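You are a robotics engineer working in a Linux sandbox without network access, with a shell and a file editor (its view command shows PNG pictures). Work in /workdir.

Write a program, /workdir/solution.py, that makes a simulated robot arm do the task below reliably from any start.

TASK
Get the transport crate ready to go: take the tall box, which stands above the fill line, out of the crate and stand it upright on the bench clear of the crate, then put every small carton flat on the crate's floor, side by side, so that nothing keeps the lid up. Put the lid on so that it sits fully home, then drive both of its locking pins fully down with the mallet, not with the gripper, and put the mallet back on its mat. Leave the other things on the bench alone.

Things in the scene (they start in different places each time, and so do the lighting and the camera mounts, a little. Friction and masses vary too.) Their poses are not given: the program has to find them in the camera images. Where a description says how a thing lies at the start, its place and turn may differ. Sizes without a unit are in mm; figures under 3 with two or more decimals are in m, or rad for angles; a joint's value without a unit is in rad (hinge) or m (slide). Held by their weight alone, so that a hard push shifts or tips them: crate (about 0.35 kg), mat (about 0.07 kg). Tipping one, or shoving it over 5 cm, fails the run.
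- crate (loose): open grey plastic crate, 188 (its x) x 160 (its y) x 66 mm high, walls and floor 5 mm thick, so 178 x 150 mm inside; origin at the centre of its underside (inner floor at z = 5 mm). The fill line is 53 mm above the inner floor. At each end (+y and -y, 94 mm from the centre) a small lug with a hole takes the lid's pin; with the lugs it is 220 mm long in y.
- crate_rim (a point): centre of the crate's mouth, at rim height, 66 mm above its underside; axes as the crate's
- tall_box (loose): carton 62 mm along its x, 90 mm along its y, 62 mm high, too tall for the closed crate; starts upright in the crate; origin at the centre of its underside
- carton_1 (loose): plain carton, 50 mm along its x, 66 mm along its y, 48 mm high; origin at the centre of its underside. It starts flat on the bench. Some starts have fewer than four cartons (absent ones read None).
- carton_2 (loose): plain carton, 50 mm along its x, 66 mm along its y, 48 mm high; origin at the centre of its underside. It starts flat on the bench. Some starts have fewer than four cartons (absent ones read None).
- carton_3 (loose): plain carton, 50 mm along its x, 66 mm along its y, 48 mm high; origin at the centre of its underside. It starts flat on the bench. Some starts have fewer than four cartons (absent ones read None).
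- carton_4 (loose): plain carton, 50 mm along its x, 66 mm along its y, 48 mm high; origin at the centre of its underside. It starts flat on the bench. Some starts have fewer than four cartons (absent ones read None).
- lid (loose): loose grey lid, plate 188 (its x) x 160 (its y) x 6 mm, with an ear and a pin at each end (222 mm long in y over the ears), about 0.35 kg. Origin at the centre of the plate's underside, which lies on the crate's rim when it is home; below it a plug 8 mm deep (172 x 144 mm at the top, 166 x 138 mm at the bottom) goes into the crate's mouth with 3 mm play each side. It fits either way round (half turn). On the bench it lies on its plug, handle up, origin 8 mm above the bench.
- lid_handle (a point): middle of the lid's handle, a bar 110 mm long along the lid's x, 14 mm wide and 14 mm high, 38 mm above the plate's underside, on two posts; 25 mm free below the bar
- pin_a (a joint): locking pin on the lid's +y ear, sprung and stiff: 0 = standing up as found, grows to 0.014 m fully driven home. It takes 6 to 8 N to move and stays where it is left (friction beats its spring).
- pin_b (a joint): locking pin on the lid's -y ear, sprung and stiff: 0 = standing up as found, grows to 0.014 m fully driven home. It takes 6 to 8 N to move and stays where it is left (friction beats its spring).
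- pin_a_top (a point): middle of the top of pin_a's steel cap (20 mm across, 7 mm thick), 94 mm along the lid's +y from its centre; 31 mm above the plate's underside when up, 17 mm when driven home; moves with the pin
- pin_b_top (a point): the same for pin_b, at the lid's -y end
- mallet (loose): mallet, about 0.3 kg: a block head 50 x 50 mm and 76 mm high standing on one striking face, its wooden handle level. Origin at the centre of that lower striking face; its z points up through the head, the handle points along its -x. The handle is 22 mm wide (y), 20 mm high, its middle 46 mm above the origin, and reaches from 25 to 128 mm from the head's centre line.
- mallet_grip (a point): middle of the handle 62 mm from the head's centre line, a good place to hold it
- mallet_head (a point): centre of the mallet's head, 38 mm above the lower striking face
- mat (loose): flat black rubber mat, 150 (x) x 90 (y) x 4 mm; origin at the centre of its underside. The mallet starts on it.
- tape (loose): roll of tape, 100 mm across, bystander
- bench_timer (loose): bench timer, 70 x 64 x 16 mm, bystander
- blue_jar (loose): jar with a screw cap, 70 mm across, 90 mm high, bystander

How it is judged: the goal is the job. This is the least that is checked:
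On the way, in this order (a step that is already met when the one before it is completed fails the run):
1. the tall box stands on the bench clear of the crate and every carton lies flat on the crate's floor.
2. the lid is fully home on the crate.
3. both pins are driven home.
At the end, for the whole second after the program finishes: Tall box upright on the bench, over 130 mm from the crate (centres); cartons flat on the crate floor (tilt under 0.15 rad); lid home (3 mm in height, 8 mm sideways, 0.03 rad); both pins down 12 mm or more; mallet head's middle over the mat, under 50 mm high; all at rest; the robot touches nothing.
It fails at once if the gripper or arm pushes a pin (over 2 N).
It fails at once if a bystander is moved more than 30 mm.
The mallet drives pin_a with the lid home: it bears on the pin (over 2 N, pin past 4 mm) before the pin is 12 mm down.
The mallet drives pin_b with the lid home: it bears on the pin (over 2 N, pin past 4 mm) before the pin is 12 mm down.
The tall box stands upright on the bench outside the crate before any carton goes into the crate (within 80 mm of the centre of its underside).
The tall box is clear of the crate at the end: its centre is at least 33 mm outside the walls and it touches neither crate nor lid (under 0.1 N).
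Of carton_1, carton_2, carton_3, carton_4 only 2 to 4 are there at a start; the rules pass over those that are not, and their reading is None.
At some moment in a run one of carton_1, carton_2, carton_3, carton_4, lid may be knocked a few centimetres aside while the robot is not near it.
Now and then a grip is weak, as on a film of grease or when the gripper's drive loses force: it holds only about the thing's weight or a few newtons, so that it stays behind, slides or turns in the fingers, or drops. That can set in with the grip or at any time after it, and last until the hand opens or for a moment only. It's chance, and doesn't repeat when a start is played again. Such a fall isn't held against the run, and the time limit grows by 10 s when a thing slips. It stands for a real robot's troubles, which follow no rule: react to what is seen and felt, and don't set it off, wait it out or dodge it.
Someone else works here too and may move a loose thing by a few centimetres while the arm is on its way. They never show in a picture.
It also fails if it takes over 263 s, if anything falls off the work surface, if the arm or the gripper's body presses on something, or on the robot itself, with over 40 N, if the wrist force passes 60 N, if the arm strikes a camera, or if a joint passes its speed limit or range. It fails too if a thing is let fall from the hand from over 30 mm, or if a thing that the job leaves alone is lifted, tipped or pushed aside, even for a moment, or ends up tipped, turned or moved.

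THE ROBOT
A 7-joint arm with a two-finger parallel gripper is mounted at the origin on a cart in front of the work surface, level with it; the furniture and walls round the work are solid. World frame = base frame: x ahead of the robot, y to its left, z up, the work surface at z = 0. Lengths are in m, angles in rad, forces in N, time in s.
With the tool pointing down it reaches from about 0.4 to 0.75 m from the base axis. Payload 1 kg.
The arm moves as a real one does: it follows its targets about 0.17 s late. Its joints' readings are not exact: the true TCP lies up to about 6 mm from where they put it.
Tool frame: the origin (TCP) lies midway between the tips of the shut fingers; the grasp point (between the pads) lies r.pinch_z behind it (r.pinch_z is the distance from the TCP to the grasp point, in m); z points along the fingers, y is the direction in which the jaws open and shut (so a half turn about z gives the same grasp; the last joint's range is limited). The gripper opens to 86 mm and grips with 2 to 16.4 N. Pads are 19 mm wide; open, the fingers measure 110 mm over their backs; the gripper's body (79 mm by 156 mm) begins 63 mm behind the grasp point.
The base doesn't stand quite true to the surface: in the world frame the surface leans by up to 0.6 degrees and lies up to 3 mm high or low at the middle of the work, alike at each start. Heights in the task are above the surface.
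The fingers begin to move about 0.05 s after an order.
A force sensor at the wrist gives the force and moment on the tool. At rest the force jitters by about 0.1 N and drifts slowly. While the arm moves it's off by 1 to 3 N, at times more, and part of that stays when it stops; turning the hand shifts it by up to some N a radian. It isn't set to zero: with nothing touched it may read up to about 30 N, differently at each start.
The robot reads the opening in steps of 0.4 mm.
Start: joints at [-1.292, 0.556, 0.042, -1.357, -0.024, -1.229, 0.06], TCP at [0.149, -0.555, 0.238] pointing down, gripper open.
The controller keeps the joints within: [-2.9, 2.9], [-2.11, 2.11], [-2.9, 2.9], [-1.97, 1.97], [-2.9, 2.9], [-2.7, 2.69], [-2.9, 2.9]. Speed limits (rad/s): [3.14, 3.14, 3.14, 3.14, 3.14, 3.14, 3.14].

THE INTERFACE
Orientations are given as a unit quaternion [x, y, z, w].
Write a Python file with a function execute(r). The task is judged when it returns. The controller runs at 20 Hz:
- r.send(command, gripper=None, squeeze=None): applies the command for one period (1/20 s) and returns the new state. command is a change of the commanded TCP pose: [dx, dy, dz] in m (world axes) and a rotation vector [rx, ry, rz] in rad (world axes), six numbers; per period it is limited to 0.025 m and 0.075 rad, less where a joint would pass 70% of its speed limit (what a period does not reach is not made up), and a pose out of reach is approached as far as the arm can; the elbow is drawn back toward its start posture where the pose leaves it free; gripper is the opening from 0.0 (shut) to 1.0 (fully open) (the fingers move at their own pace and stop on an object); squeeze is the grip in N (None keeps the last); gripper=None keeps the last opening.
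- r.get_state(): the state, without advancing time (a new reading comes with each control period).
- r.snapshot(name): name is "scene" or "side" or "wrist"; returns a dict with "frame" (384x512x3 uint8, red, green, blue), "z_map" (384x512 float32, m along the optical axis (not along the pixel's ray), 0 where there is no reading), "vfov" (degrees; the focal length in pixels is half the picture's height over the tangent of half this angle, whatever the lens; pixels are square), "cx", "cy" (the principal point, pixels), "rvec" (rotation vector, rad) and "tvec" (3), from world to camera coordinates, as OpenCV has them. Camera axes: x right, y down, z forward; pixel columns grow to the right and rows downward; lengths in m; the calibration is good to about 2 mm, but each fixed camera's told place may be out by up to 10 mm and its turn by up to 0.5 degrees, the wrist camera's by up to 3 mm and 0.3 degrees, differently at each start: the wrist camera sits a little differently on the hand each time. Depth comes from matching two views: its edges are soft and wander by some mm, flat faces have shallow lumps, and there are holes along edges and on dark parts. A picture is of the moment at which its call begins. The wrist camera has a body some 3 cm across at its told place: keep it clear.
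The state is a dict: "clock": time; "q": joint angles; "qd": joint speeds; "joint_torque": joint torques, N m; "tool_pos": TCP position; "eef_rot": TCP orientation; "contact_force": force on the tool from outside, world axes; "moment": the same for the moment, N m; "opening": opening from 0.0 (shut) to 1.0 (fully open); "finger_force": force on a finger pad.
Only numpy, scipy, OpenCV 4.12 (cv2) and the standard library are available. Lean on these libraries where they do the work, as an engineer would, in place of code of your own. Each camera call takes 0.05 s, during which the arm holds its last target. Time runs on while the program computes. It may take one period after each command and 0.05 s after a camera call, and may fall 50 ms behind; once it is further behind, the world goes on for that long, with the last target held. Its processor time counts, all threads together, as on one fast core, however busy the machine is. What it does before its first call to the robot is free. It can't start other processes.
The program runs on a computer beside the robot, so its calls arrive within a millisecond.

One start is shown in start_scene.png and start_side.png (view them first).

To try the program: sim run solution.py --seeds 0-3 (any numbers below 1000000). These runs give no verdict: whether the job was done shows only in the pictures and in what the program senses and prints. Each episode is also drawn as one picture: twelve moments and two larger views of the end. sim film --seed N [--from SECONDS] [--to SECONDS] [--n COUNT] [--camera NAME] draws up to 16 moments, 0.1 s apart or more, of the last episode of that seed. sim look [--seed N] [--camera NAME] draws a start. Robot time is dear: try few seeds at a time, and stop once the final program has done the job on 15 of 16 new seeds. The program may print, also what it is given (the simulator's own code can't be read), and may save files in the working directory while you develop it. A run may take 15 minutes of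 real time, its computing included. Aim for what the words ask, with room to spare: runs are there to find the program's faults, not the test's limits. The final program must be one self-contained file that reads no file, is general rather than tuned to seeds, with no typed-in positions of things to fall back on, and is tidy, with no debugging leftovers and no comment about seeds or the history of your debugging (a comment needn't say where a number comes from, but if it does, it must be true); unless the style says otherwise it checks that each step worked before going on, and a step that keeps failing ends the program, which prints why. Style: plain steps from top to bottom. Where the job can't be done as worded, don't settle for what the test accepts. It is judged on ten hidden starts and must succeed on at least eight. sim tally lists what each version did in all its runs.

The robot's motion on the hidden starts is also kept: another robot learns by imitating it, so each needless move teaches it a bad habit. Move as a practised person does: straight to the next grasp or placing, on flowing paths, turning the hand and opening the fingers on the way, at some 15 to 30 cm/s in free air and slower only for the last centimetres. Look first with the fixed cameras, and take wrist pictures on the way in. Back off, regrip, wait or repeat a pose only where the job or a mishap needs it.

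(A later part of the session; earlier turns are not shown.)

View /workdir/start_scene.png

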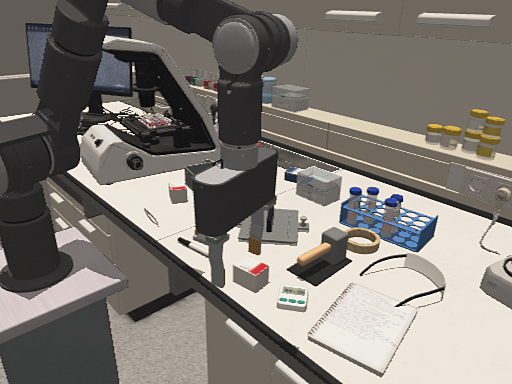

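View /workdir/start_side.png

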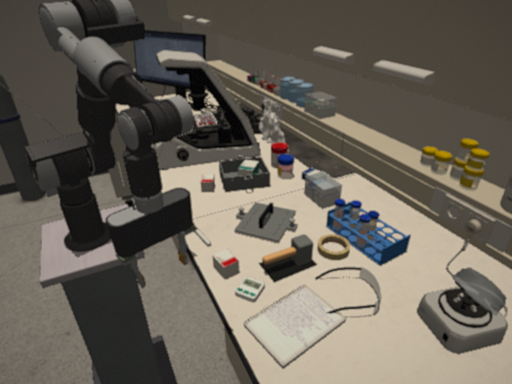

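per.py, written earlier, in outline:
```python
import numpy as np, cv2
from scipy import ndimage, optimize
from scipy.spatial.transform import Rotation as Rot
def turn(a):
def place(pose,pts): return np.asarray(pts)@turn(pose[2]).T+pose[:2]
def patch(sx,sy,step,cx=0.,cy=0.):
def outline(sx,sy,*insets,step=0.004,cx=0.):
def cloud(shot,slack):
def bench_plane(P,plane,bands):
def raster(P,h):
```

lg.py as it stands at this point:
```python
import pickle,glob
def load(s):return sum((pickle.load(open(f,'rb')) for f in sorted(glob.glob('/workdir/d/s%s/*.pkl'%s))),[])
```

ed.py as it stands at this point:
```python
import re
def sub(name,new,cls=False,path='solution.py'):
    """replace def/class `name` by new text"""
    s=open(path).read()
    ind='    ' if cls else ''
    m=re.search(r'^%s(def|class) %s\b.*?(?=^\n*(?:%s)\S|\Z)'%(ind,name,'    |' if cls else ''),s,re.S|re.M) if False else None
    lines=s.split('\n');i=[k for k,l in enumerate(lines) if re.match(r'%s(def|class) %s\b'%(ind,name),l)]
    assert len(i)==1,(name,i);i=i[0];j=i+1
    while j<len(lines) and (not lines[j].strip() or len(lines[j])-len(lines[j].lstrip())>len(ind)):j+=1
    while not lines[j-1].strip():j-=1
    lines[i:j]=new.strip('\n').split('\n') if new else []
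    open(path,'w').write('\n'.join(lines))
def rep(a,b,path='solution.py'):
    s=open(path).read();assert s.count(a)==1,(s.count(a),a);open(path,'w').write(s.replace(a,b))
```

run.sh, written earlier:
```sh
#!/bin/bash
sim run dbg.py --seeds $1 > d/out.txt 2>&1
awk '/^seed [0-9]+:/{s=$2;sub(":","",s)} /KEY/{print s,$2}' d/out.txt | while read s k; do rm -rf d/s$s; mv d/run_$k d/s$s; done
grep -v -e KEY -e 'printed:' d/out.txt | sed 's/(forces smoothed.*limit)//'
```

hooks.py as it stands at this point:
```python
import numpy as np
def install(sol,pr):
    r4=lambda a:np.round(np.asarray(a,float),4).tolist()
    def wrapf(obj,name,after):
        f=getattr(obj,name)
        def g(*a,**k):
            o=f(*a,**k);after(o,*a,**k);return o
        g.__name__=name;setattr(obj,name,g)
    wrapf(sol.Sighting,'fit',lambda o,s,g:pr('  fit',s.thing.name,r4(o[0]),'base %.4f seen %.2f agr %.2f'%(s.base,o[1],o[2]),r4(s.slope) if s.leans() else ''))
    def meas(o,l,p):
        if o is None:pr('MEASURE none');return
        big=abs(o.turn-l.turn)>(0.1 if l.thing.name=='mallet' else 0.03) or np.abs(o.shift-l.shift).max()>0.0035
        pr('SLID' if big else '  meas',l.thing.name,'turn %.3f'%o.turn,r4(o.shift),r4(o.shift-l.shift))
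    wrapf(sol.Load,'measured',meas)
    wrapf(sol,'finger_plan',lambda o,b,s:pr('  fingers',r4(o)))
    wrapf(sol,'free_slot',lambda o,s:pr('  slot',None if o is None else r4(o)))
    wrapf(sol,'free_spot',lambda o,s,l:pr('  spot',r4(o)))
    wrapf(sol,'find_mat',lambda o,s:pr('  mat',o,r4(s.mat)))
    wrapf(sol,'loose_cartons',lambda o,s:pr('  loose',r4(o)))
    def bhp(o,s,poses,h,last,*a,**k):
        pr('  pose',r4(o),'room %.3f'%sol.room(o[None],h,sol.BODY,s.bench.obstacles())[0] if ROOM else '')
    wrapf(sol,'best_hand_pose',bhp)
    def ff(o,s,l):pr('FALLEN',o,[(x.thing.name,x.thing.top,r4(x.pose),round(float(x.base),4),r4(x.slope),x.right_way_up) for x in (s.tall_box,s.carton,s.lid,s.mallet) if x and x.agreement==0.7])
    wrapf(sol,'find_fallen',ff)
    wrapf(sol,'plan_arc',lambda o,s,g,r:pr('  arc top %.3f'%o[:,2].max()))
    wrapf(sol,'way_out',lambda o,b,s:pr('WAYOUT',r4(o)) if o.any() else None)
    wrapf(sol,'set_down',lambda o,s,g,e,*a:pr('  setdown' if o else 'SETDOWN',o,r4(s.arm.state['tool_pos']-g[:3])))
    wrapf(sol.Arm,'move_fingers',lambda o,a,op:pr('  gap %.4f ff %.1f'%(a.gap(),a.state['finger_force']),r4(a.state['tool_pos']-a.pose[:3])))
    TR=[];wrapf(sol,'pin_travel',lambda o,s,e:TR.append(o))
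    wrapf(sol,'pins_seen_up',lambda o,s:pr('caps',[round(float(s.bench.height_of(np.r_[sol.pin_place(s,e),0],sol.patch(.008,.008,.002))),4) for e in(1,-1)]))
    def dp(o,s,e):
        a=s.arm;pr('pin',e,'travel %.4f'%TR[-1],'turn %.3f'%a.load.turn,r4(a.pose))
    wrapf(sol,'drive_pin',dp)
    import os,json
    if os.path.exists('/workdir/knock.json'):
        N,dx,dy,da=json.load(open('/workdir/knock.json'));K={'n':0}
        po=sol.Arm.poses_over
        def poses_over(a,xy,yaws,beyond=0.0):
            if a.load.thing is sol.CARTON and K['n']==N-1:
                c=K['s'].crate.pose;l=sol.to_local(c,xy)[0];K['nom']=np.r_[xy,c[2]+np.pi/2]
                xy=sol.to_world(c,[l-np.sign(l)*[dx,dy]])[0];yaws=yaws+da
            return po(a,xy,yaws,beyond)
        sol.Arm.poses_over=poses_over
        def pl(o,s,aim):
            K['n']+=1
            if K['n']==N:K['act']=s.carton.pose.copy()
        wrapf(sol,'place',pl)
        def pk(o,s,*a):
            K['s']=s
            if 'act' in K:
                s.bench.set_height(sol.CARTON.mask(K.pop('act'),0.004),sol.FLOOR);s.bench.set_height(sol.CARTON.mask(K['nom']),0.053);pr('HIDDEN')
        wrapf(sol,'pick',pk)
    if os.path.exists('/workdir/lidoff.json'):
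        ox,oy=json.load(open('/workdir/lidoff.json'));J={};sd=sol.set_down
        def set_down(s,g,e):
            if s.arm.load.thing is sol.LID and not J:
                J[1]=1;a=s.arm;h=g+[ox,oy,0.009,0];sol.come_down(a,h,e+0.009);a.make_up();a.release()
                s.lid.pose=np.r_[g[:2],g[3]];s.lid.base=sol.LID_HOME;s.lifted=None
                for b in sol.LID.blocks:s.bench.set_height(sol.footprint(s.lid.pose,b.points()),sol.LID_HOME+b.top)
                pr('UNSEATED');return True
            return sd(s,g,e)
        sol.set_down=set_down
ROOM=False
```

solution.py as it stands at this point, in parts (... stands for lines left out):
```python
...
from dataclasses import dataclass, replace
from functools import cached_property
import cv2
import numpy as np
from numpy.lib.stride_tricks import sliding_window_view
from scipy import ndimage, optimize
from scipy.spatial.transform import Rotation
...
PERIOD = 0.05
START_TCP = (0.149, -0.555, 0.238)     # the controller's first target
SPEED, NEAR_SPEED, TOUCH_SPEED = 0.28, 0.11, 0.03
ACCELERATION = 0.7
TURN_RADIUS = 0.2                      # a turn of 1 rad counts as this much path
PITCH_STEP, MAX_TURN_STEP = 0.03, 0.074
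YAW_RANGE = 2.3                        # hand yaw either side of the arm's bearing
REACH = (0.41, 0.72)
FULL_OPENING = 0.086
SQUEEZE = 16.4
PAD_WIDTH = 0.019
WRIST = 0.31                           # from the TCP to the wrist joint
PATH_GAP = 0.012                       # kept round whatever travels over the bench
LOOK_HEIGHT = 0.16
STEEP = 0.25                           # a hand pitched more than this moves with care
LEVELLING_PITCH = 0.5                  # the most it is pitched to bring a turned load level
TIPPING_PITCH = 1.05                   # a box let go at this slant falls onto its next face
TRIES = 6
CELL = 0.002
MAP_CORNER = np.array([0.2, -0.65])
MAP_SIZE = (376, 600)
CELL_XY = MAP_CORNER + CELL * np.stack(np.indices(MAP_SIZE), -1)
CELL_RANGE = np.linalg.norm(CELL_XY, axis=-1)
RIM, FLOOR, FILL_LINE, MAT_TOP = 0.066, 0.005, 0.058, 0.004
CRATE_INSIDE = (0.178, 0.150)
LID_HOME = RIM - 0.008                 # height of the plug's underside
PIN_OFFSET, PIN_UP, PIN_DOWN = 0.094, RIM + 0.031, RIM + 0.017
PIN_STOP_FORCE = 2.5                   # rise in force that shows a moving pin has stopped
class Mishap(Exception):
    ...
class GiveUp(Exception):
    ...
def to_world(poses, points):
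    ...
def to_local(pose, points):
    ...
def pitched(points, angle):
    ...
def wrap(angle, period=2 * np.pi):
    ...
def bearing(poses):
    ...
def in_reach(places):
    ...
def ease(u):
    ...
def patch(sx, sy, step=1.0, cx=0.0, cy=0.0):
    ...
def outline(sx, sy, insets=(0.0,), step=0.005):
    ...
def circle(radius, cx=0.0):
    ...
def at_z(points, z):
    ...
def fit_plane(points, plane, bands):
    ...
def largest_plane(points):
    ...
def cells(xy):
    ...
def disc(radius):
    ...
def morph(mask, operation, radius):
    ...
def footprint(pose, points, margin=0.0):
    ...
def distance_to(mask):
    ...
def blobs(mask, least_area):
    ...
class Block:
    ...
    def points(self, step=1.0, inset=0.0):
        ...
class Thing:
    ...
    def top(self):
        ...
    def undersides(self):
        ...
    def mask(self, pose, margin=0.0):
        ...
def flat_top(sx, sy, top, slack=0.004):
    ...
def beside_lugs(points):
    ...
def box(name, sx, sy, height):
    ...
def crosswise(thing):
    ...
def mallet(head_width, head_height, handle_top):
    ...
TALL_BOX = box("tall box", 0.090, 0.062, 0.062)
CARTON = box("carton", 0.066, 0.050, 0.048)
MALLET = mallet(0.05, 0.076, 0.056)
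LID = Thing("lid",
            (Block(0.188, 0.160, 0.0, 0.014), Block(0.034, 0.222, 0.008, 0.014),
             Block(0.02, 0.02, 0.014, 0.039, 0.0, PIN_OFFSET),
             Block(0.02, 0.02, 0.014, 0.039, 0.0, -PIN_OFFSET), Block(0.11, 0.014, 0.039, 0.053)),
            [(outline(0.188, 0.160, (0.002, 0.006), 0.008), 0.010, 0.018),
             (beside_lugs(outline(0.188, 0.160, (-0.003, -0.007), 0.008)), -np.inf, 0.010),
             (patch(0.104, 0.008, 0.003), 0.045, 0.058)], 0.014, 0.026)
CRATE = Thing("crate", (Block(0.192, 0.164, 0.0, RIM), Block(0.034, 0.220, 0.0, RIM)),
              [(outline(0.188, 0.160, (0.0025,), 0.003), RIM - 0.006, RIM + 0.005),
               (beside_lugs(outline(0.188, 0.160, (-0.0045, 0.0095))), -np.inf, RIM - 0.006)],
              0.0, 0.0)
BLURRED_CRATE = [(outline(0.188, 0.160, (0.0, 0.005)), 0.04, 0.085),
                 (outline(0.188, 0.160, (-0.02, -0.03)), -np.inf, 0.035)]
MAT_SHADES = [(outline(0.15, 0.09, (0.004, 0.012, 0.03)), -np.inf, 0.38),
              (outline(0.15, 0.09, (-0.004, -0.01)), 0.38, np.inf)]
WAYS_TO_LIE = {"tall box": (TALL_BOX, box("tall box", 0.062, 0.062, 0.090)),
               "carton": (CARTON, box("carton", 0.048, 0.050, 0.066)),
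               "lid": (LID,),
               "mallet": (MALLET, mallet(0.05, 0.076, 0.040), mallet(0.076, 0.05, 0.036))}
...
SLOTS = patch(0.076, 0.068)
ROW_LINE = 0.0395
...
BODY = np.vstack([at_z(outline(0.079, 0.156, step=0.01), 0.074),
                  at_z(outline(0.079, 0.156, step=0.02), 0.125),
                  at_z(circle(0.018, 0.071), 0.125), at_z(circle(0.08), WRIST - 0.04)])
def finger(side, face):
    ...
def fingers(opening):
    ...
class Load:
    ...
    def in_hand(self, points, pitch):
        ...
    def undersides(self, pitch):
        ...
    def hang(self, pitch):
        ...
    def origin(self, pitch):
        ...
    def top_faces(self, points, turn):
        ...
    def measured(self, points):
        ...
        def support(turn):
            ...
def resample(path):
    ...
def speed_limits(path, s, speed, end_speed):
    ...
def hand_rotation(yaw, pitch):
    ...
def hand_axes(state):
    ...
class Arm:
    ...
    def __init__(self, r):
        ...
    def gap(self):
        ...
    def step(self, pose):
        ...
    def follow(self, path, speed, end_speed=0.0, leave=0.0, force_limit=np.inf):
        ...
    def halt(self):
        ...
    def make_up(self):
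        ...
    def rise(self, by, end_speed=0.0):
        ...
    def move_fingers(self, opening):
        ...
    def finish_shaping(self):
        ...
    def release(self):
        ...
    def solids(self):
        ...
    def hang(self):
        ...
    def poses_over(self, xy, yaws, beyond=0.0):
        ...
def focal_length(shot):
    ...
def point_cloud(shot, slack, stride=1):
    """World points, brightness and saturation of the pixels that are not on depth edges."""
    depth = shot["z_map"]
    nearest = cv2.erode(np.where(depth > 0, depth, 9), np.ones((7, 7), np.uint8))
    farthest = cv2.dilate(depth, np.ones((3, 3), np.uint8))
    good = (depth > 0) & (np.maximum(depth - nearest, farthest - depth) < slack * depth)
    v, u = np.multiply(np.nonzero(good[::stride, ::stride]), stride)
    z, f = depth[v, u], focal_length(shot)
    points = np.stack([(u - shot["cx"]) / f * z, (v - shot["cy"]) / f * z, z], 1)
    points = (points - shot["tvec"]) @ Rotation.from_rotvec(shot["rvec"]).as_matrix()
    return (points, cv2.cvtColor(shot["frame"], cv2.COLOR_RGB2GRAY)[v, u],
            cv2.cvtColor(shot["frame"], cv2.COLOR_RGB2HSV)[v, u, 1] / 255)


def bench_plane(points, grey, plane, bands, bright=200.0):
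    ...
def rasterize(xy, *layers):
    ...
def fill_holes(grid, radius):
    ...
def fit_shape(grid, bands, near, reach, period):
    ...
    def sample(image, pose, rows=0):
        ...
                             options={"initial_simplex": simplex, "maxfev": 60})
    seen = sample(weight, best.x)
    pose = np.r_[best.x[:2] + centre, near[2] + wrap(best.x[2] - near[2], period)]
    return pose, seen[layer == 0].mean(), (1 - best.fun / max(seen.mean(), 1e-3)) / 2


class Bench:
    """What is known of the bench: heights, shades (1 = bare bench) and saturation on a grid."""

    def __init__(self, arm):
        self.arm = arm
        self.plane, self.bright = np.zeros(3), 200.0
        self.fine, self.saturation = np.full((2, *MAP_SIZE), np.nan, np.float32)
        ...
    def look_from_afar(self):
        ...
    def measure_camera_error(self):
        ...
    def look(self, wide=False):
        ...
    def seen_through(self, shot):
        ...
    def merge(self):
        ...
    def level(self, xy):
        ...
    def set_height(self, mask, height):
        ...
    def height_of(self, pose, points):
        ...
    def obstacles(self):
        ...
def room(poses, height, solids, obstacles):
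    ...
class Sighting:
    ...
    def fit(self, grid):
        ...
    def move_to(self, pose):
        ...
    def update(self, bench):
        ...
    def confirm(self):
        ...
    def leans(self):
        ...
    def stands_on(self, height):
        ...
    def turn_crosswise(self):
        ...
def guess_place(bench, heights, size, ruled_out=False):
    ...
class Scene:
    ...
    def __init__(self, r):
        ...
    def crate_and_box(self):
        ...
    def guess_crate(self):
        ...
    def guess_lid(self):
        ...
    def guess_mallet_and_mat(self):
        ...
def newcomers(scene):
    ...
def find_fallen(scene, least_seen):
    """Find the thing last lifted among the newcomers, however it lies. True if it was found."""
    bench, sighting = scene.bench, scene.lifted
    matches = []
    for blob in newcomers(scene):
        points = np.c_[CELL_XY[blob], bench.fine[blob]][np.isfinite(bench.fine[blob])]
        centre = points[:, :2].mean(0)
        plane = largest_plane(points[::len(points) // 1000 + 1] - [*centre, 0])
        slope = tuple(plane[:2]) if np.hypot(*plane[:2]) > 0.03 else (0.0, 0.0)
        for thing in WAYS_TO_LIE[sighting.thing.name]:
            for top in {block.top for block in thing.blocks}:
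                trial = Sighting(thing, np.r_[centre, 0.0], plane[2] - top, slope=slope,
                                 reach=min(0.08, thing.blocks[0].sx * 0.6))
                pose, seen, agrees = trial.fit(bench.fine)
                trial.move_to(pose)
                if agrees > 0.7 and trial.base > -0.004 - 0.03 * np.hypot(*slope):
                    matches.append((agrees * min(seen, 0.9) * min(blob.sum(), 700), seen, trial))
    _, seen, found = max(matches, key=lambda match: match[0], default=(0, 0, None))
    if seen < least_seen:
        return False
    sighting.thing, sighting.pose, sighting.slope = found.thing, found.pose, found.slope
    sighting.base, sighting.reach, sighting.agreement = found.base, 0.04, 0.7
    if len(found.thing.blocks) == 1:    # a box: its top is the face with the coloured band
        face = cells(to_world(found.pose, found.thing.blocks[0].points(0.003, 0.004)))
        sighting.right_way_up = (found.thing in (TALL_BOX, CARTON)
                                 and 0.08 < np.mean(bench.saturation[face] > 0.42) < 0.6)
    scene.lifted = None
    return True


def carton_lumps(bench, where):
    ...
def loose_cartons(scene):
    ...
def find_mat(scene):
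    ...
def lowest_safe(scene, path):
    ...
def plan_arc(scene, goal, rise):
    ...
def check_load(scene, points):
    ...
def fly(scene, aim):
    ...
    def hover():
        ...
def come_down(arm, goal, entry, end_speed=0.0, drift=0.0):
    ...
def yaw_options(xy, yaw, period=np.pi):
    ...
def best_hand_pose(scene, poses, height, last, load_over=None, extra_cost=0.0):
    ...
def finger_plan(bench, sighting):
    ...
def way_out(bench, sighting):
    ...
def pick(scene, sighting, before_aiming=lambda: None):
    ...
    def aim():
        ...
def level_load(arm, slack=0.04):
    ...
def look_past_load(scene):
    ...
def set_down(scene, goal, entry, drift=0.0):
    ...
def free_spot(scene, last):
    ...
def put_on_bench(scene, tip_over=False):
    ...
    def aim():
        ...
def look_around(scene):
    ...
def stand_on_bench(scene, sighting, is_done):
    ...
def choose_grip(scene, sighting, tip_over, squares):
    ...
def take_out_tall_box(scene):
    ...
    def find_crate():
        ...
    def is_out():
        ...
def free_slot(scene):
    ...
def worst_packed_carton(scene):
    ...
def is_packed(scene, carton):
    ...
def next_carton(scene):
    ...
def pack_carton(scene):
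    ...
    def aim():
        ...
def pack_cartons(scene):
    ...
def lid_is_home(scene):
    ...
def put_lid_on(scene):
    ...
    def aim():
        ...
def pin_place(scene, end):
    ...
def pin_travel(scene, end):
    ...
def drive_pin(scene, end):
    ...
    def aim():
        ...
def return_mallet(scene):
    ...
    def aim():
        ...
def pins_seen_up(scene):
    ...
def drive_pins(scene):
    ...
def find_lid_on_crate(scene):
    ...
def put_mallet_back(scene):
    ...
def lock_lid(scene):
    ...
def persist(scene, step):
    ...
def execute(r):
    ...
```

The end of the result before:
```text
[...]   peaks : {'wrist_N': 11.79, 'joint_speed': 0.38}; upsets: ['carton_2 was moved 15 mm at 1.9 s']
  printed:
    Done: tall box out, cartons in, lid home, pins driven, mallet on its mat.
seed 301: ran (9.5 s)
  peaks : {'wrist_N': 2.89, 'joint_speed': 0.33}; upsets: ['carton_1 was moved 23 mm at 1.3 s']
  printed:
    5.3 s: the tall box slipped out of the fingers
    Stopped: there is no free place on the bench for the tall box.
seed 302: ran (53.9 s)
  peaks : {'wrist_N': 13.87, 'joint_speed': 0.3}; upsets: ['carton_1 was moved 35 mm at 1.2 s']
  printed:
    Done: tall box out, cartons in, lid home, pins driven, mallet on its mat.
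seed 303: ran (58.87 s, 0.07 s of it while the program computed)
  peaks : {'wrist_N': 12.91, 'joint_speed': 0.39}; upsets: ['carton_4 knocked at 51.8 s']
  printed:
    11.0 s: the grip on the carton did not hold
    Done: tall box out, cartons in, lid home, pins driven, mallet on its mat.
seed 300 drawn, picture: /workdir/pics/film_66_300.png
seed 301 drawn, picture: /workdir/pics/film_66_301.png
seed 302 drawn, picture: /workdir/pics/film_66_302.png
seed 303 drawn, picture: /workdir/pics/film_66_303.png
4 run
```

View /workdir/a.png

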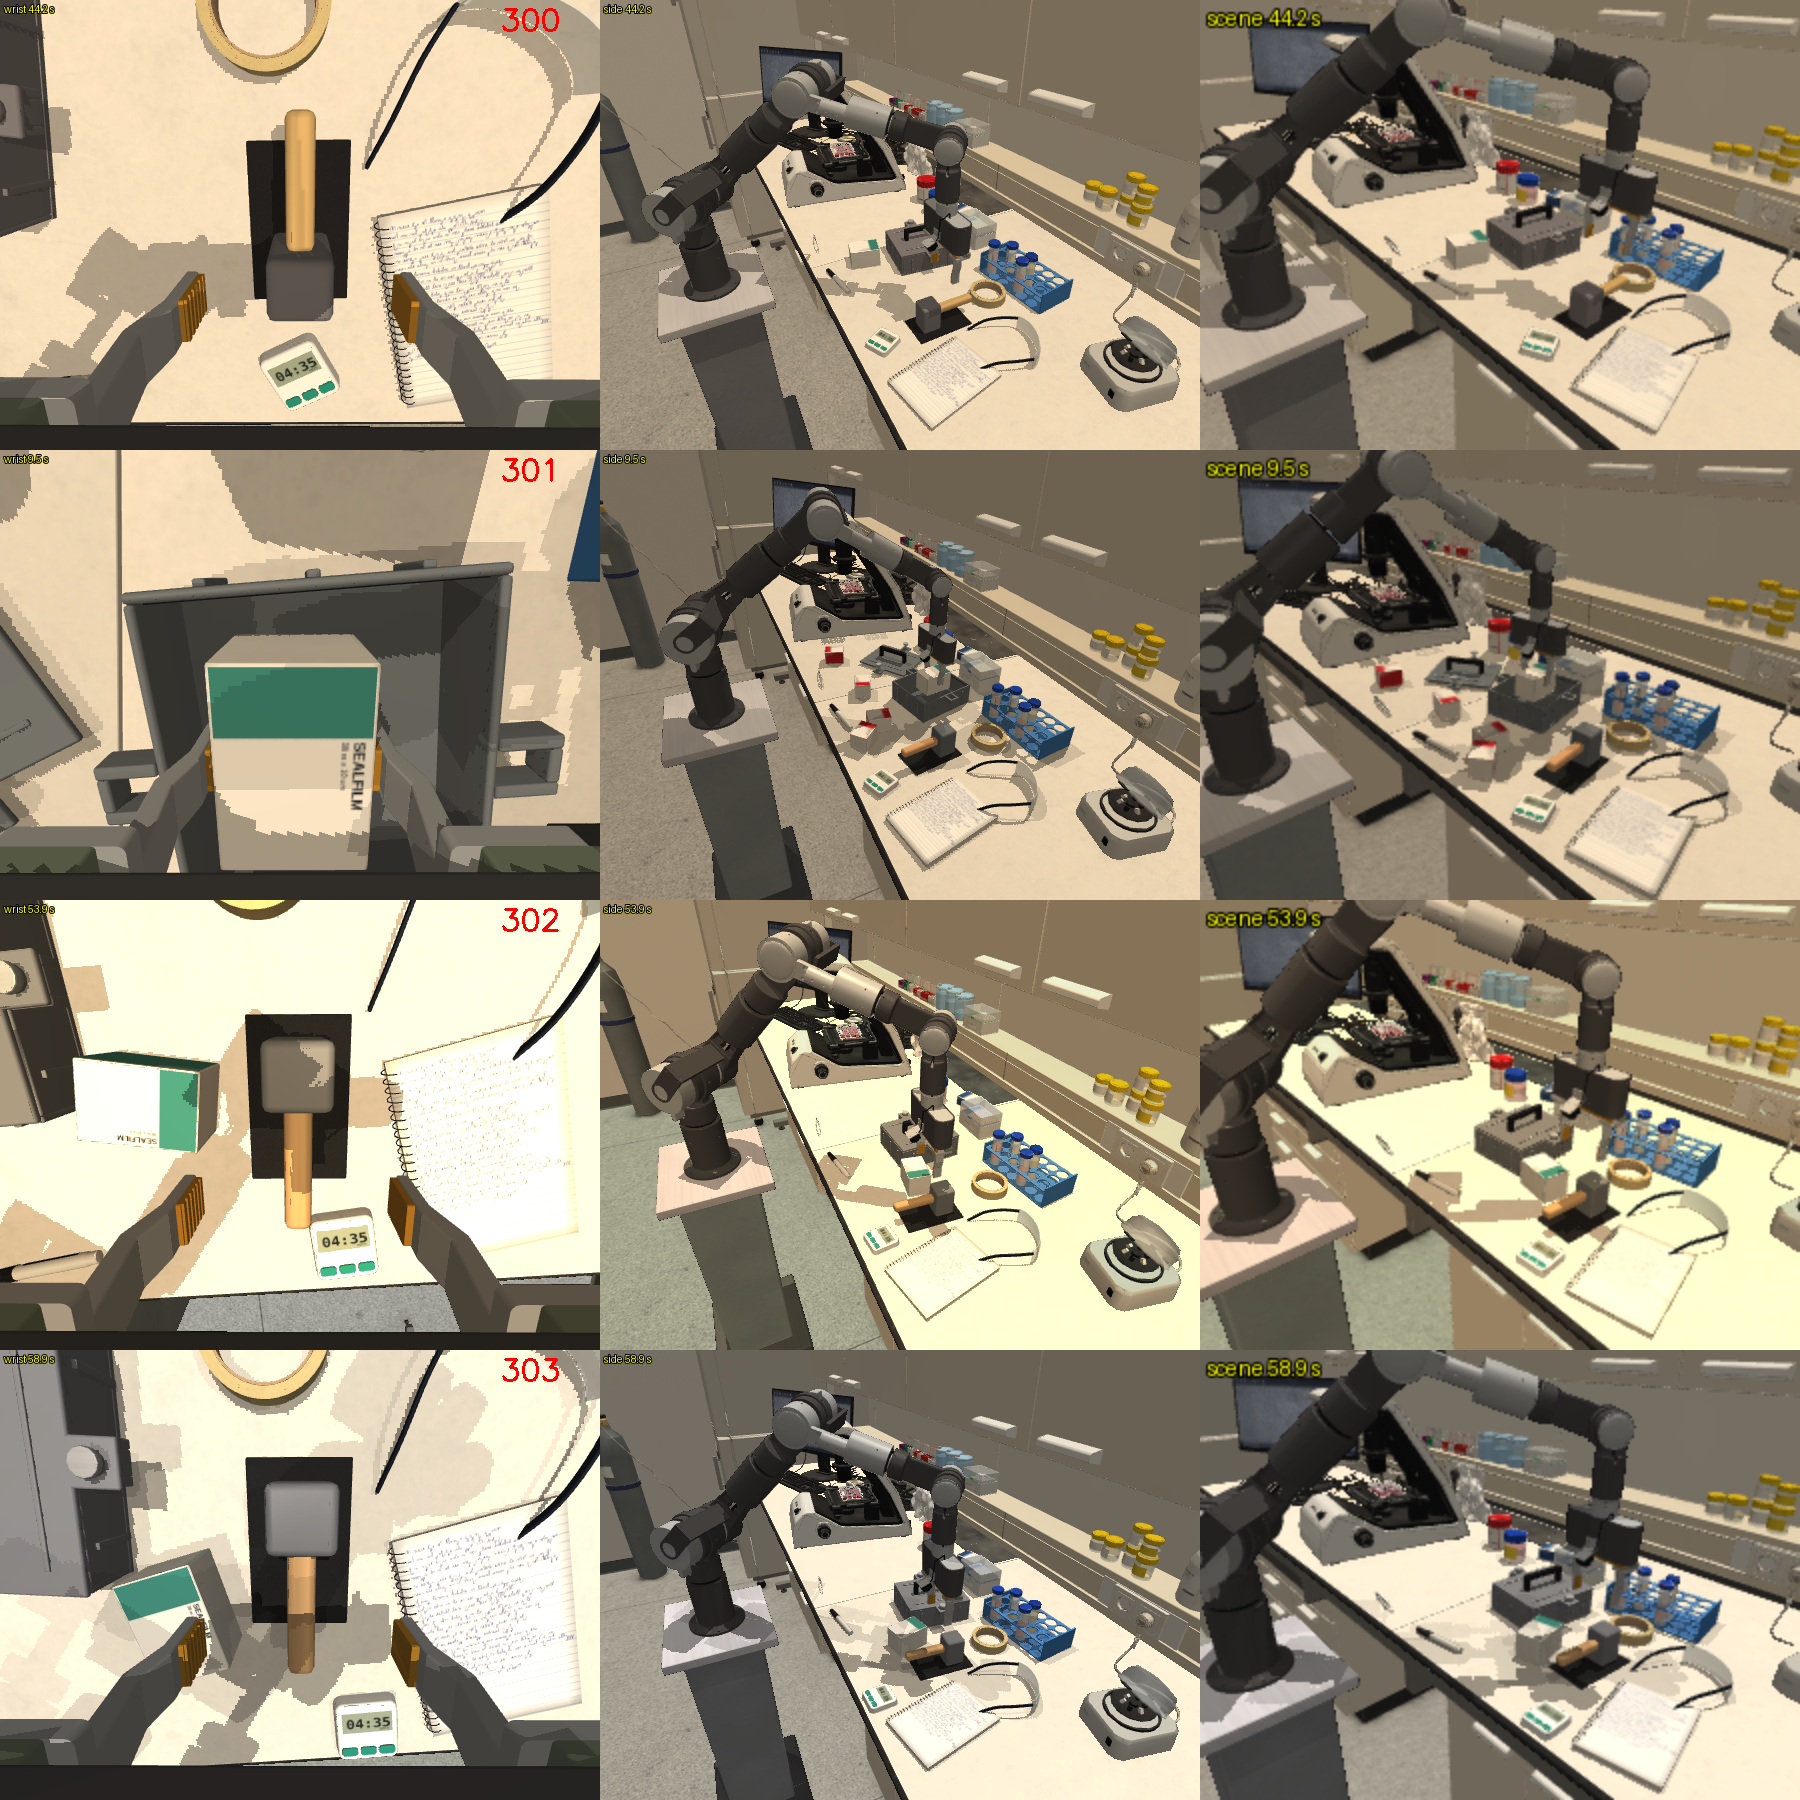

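```bash
cd /workdir && ./run.sh 301; grep -E "spot|s:|Stop" d/s301/log.txt | head; cat > fs.py <<'E'
import sys,numpy as np,cv2,rp,lg
import solution as S
from per import show
ims=[]
for seed in sys.argv[1:]:
    got={}
    def fs(scene,last):got['s']=scene;raise rp.Stop
    f0=S.free_spot;S.free_spot=fs
    try:S.execute(rp.R(lg.load(seed),[999]))
    except rp.Stop:pass
    S.free_spot=f0
    if 's' not in got:continue
    sc=got['s'];b=sc.bench
    bare = np.where(b.is_fine, (b.height < 0.0035) & (b.shade > 0.25),(b.height < 0.011) & (b.shade > 0.45))
    im=show(b.height,-0.01,0.12);im2=np.dstack([bare*200,b.is_fine*120,S.in_reach(S.CELL_XY)*100]).astype(np.uint8)
    try:
        p=S.free_spot(sc,None);print(seed,p)
        for m in im,im2:cv2.polylines(m,[np.int32(np.c_[S.cells(S.to_world(p,S.patch(.09,.062)[[0,1,3,2]]))][:,::-1])],True,(255,255,255),1)
    except S.GiveUp as e:print(seed,e)
    ims.append(np.hstack([m[25:330,75:540][::-1,::-1] for m in (im,im2)]))
if len(ims)==1:ims=[cv2.resize(ims[0],None,fx=2,fy=2,interpolation=0)]*1
else:
    ims+=[ims[0]*0]*(len(ims)%2);ims=[np.hstack(ims[i:i+2]) for i in range(0,len(ims),2)]
cv2.imwrite('a.png',np.vstack(ims))
E
python3 fs.py 301
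```

View /workdir/a.png

```text
seed 301: ran (95.11 s, 0.11 s of it while the program computed)
  peaks : {'wrist_N': 5.11, 'joint_speed': 0.69}; upsets: ['carton_1 was moved 23 mm at 1.4 s']
    5.20 SLID tall box turn 0.017 [0.0, 0.0, -0.036] [0.0, 0.0, -0.004]
    5.45 5.5 s: the tall box slipped out of the fingers
    6.45 FALLEN True [('tall box', 0.062, [0.6473, -0.1777, 0.1178], 0.0052, [0.0, 0.0], np.False_)]
    13.50 SETDOWN False [0.0003, -0.0006, -0.0007]
    16.40 FALLEN True [('tall box', 0.09, [0.3961, -0.1916, 0.1126], -0.0, [0.0, 0.0], False)]
    23.30 SETDOWN False [-0.0003, -0.0001, -0.0039]
    25.75 FALLEN True [('tall box', 0.062, [0.4338, -0.1701, 1.4388], -0.0, [0.0, 0.0], np.False_)]
    31.25 SETDOWN False [0.0003, -0.0005, -0.0034]
    33.70 FALLEN True [('tall box', 0.09, [0.4373, -0.2039, -0.1613], 0.0001, [0.0, 0.0], False)]
    38.90 SETDOWN False [-0.0001, -0.0004, -0.0032]
    41.35 FALLEN True [('tall box', 0.062, [0.4326, -0.1689, 1.4058], 0.0003, [0.0, 0.0], np.False_)]
    46.80 SETDOWN False [0.0004, -0.0006, -0.0036]
    49.25 FALLEN True [('tall box', 0.09, [0.4279, -0.2049, -0.1765], 0.0, [0.0, 0.0], False)]
    57.15 SETDOWN False [0.0, 0.0011, 0.0015]
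    60.00 FALLEN True [('tall box', 0.062, [0.4343, -0.1786, 1.4018], 0.0002, [0.0, 0.0], np.False_)]
    65.50 SETDOWN False [0.0006, -0.0001, -0.0024]
    67.95 FALLEN True [('tall box', 0.09, [0.4195, -0.2051, -0.171], 0.0, [0.0, 0.0], False)]
    73.15 SETDOWN False [0.0004, 0.0, -0.0021]
    75.60 FALLEN True [('tall box', 0.062, [0.4254, -0.169, 1.4152], -0.0, [0.0, 0.0], np.False_)]
    81.05 SETDOWN False [0.0005, -0.0004, -0.0026]
    83.50 FALLEN True [('tall box', 0.09, [0.4201, -0.2071, -0.1401], 0.0, [0.0, 0.0], False)]
    91.10 SETDOWN False [0.0002, 0.0008, 0.0008]
    93.70 FALLEN True [('tall box', 0.062, [0.4343, -0.1698, 1.1684], 0.0003, [0.0, 0.0], np.False_)]
    93.70 Stopped: the tall box could not be stood the right way up.
seed 301 drawn, picture: /workdir/pics/film_67_301.png
1 run
5.20   spot [0.44, -0.17, 0.0354, -0.157]
5.45 5.5 s: the tall box slipped out of the fingers
8.25   spot [0.392, -0.154, 0.0543, 1.6824]
9.45   spot [0.392, -0.154, 0.055, 1.6824]
10.65   spot [0.392, -0.154, 0.055, 1.6824]
11.40   spot [0.392, -0.154, 0.0548, 1.6824]
12.30   spot [0.392, -0.154, 0.0545, 1.6824]
19.30   spot [0.424, -0.162, 0.0558, 1.1595]
20.55   spot [0.432, -0.17, 0.0552, 1.4213]
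21.25   spot [0.432, -0.17, 0.0548, 1.4213]
301 [ 0.44       -0.17        0.03540693 -0.15704319]
```

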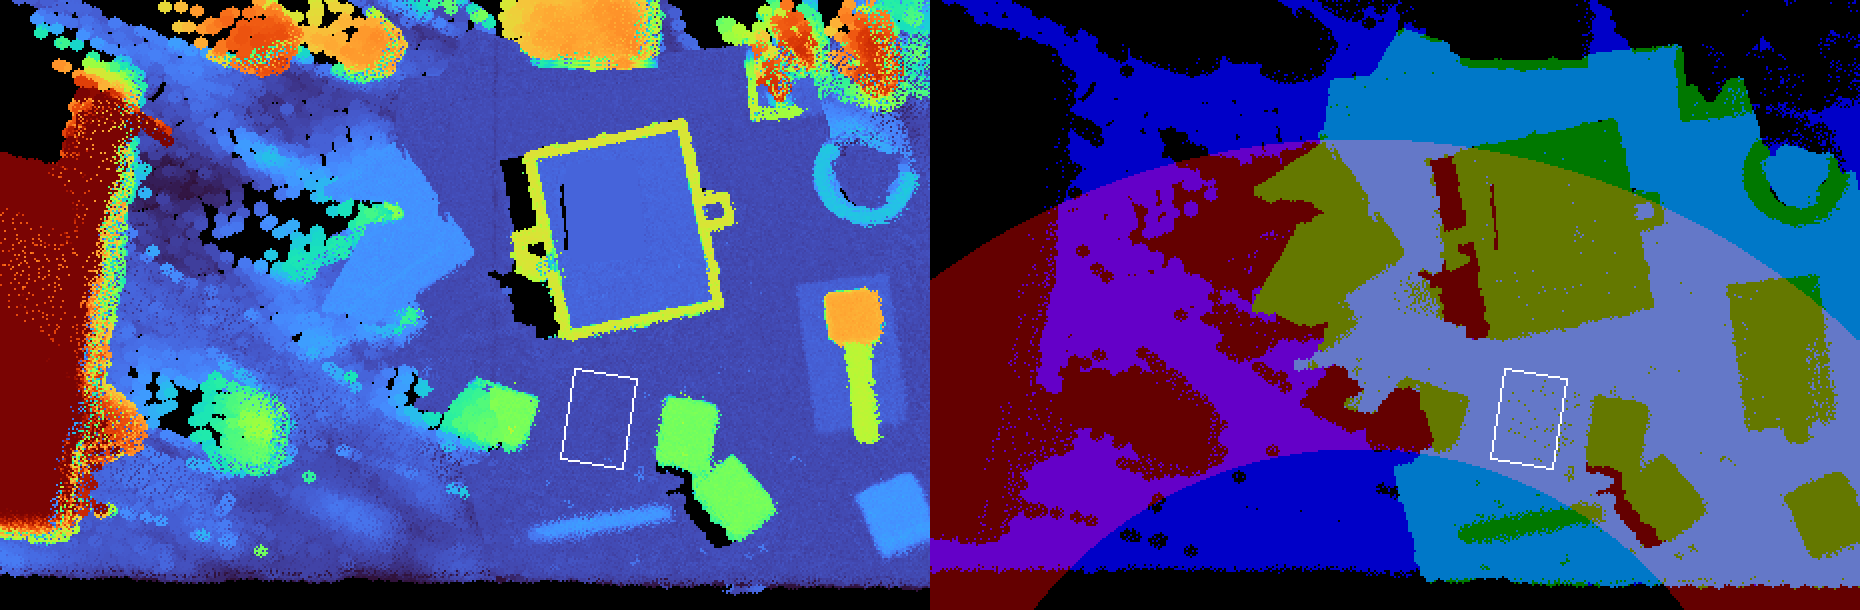

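```bash
cd /workdir && python3 - <<'E'
import lg,numpy as np,cv2
def shots(seed,ts):
    t=0;out=[]
    for k,x,s in lg.load(seed):
        if k!='snap':t=s['clock']
        elif x=='wrist' and ts and t>=ts[0]-0.01:out.append(s['frame']);ts.pop(0)
    return out
fr=shots(301,[6.45,16.4,25.75,33.7,41.35,60.0,75.6,93.7])+shots(200,[3.5])+shots(8,[3.5])+shots(13,[2.5])+shots(12,[2.5])
ims=[]
for f in fr:
    f=f.astype(np.float32);sat=cv2.cvtColor(f.astype(np.uint8),cv2.COLOR_RGB2HSV)[...,1]/255
    c=np.abs(f[...,0]-f[...,1])/(f[...,0]+f[...,1]+10)
    cm=lambda a:cv2.applyColorMap(np.clip(a*255,0,255).astype(np.uint8),cv2.COLORMAP_TURBO)
    ims.append(cv2.resize(np.hstack([f[...,::-1].astype(np.uint8),cm(sat/0.84),cm(c/0.3)]),None,fx=.6,fy=.6))
cv2.imwrite('a.png',np.vstack([np.hstack(ims[i:i+2]) for i in range(0,len(ims),2)]))
E
```

View /workdir/a.png

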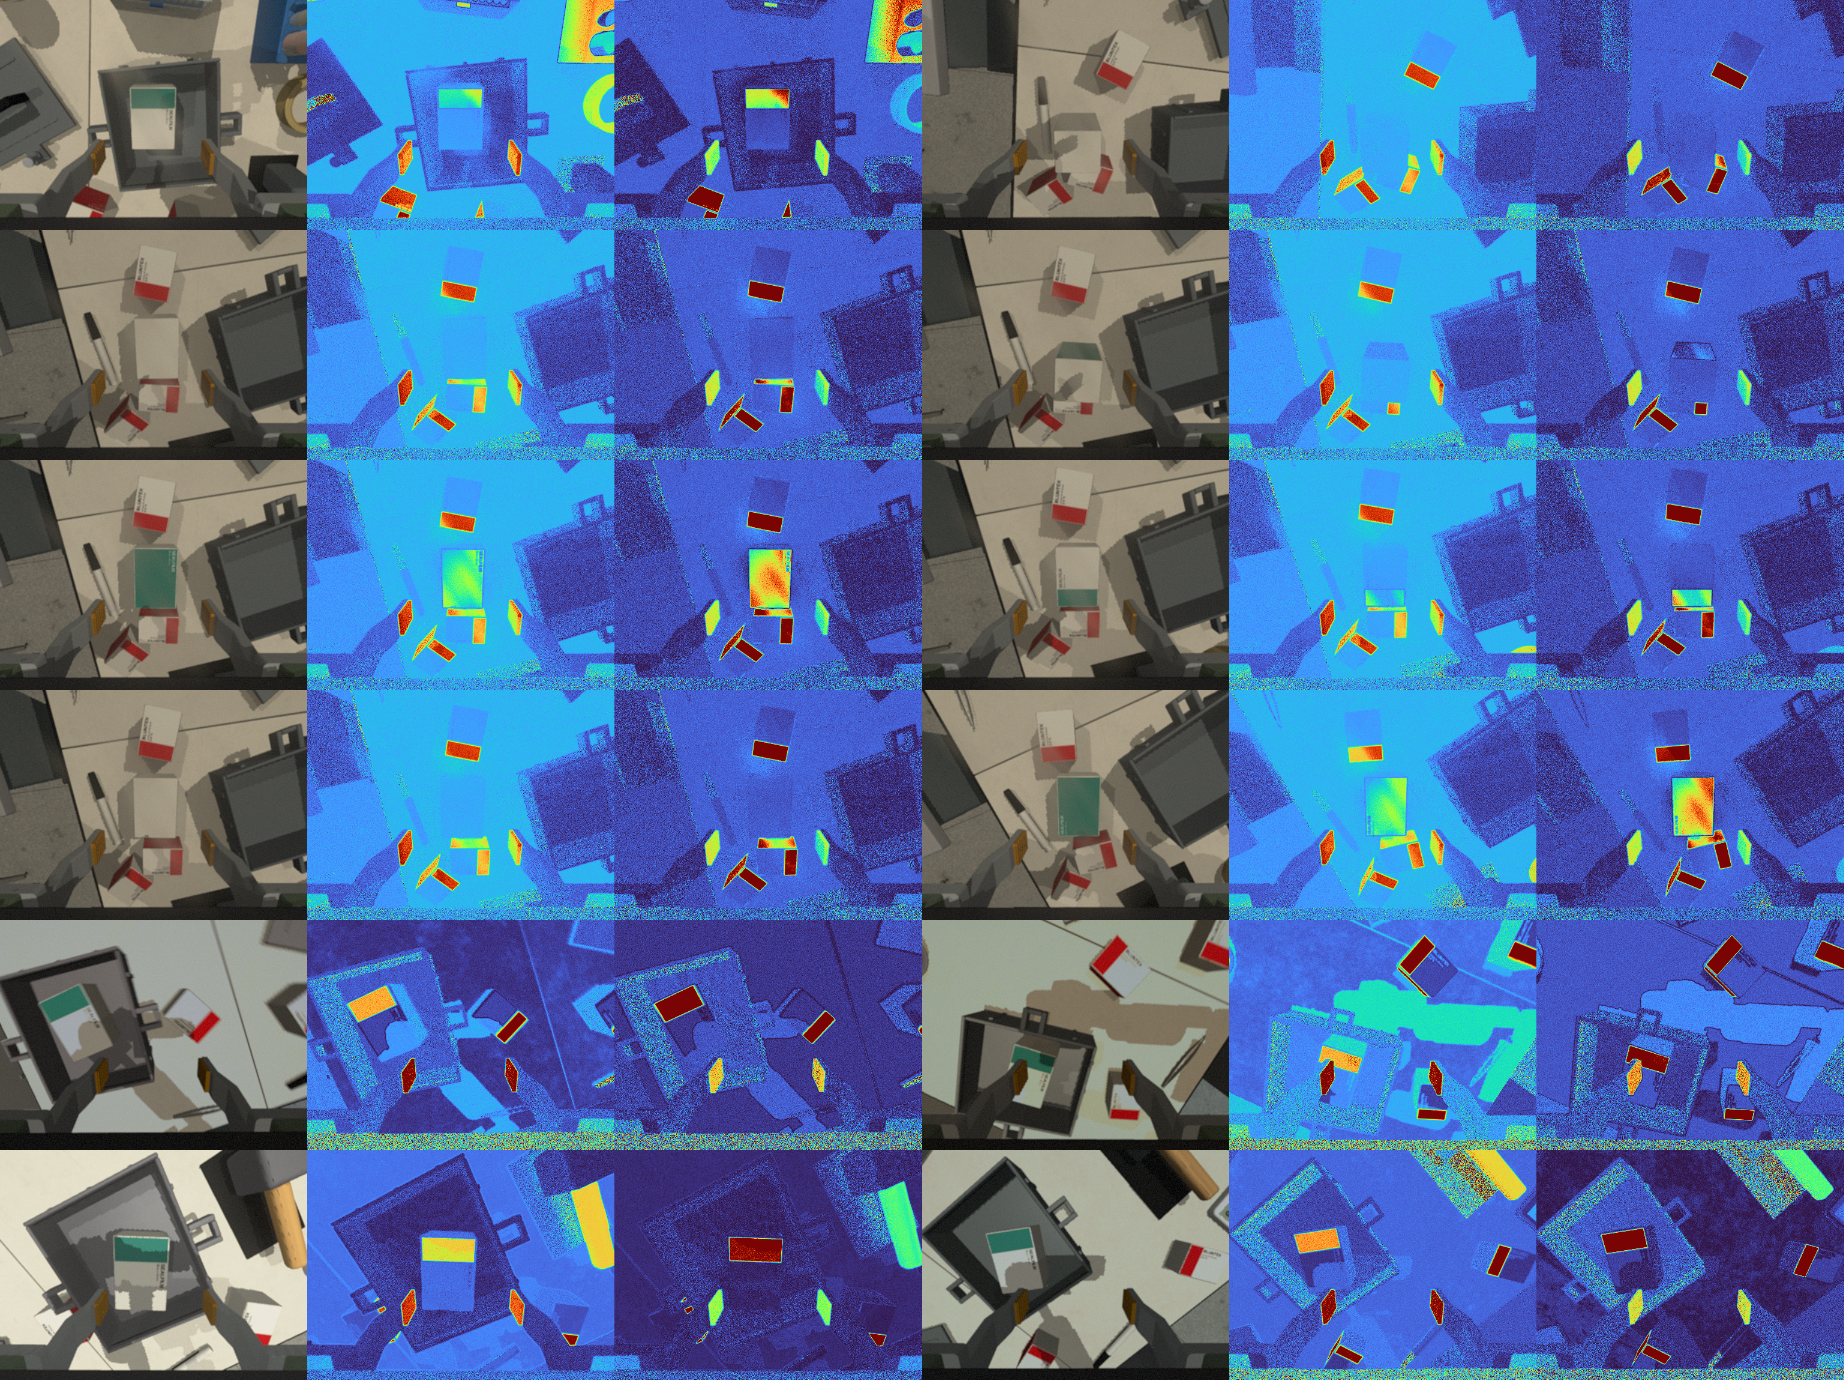

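```bash
cd /workdir && python3 - <<'E'
from ed import rep
rep('''    return (points, cv2.cvtColor(shot["frame"], cv2.COLOR_RGB2GRAY)[v, u],
            cv2.cvtColor(shot["frame"], cv2.COLOR_RGB2HSV)[v, u, 1] / 255)
''','''    red, green, _ = shot["frame"][v, u].T.astype(np.float32)
    return (points, cv2.cvtColor(shot["frame"], cv2.COLOR_RGB2GRAY)[v, u],
            (red - green) / (red + green + 10))
''')
rep("brightness and saturation of the pixels that are not on depth edges","brightness and redness (green is negative) of the pixels off depth edges")
rep('''    sighting.thing, sighting.pose, sighting.slope = found.thing, found.pose, found.slope
''','''    stayed_upright = (sighting.right_way_up and found.thing is sighting.thing
                      and np.linalg.norm((found.pose - sighting.pose)[:2]) < 0.01)
    sighting.thing, sighting.pose, sighting.slope = found.thing, found.pose, found.slope
''')
rep('''    if len(found.thing.blocks) == 1:    # a box: its top is the face with the coloured band
        face = cells(to_world(found.pose, found.thing.blocks[0].points(0.003, 0.004)))
        sighting.right_way_up = (found.thing in (TALL_BOX, CARTON)
                                 and 0.08 < np.mean(bench.saturation[face] > 0.42) < 0.6)
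''','''    if len(found.thing.blocks) == 1 and not stayed_upright:
        # A box's top is the face that has a red or green band.
        face = cells(to_world(found.pose, found.thing.blocks[0].points(0.003, 0.004)))
        band = np.mean((bench.redness[face] > 0.2) | (bench.redness[face] < -0.07))
        sighting.right_way_up = found.thing in (TALL_BOX, CARTON) and 0.08 < band < 0.6
''')
s=open('solution.py').read().replace('saturation','redness');open('solution.py','w').write(s)
h=open('hooks.py').read()
h=h.replace("pr('  mat',o,r4(s.mat))","pr('  mat',o,r4(s.mat),np.nanpercentile(np.r_[0,s.bench.shade[sol.footprint(s.mat,sol.patch(.14,.08))&(s.bench.fine<0.009)]],[10,50,90]).round(2))")
open('hooks.py','w').write(h)
E
awk 'length>100' solution.py; grep -n redness solution.py; ./run.sh 301; grep " mat" d/s301/log.txt
```

```text
518:    """World points, brightness and redness (green is negative) of the pixels off depth edges."""
606:    """What is known of the bench: heights, shades (1 = bare bench) and redness on a grid."""
611:        self.fine, self.redness = np.full((2, *MAP_SIZE), np.nan, np.float32)
648:        points, grey, redness = point_cloud(shot, 0.04, 2)
663:        seen = rasterize(points[keep], height[keep], grey[keep] / self.bright, redness[keep])
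670:        for grid, new in zip((self.fine, self.shade, self.redness), seen):
846:        band = np.mean((bench.redness[face] > 0.2) | (bench.redness[face] < -0.07))
seed 301: ran (59.68 s, 0.23 s of it while the program computed)
  peaks : {'wrist_N': 12.84, 'joint_speed': 0.41}; upsets: ['carton_1 was moved 23 mm at 1.4 s']
    5.17 SLID tall box turn 0.014 [0.0, 0.0, -0.0363] [0.0, 0.0, -0.0043]
    5.42 5.4 s: the tall box slipped out of the fingers
    6.42 FALLEN True [('tall box', 0.062, [0.6483, -0.1786, 0.0992], 0.0052, [0.0, 0.0], True)]
    50.23 SLID mallet turn -0.114 [0.041, 0.0, -0.032] [0.0, 0.0, -0.0013]
    51.98 pin 1 travel 0.0150 turn -0.064 [0.5787, -0.1062, 0.1136, 0.0983]
    54.58 pin -1 travel 0.0151 turn -0.033 [0.616, -0.2905, 0.1112, 0.0983]
    58.23 caps [0.0827, 0.0831]
    58.23 Done: tall box out, cartons in, lid home, pins driven, mallet on its mat.
seed 301 drawn, picture: /workdir/pics/film_68_301.png
1 run
54.58   mat True [0.5059, -0.4225, 0.1295] [0.12 0.2  0.27]
55.52   mat True [0.5058, -0.4229, 0.1286] [0.13 0.21 0.28]
56.02   mat True [0.5057, -0.4229, 0.1276] [0.13 0.21 0.29]
58.23 Done: tall box out, cartons in, lid home, pins driven, mallet on its mat.
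```

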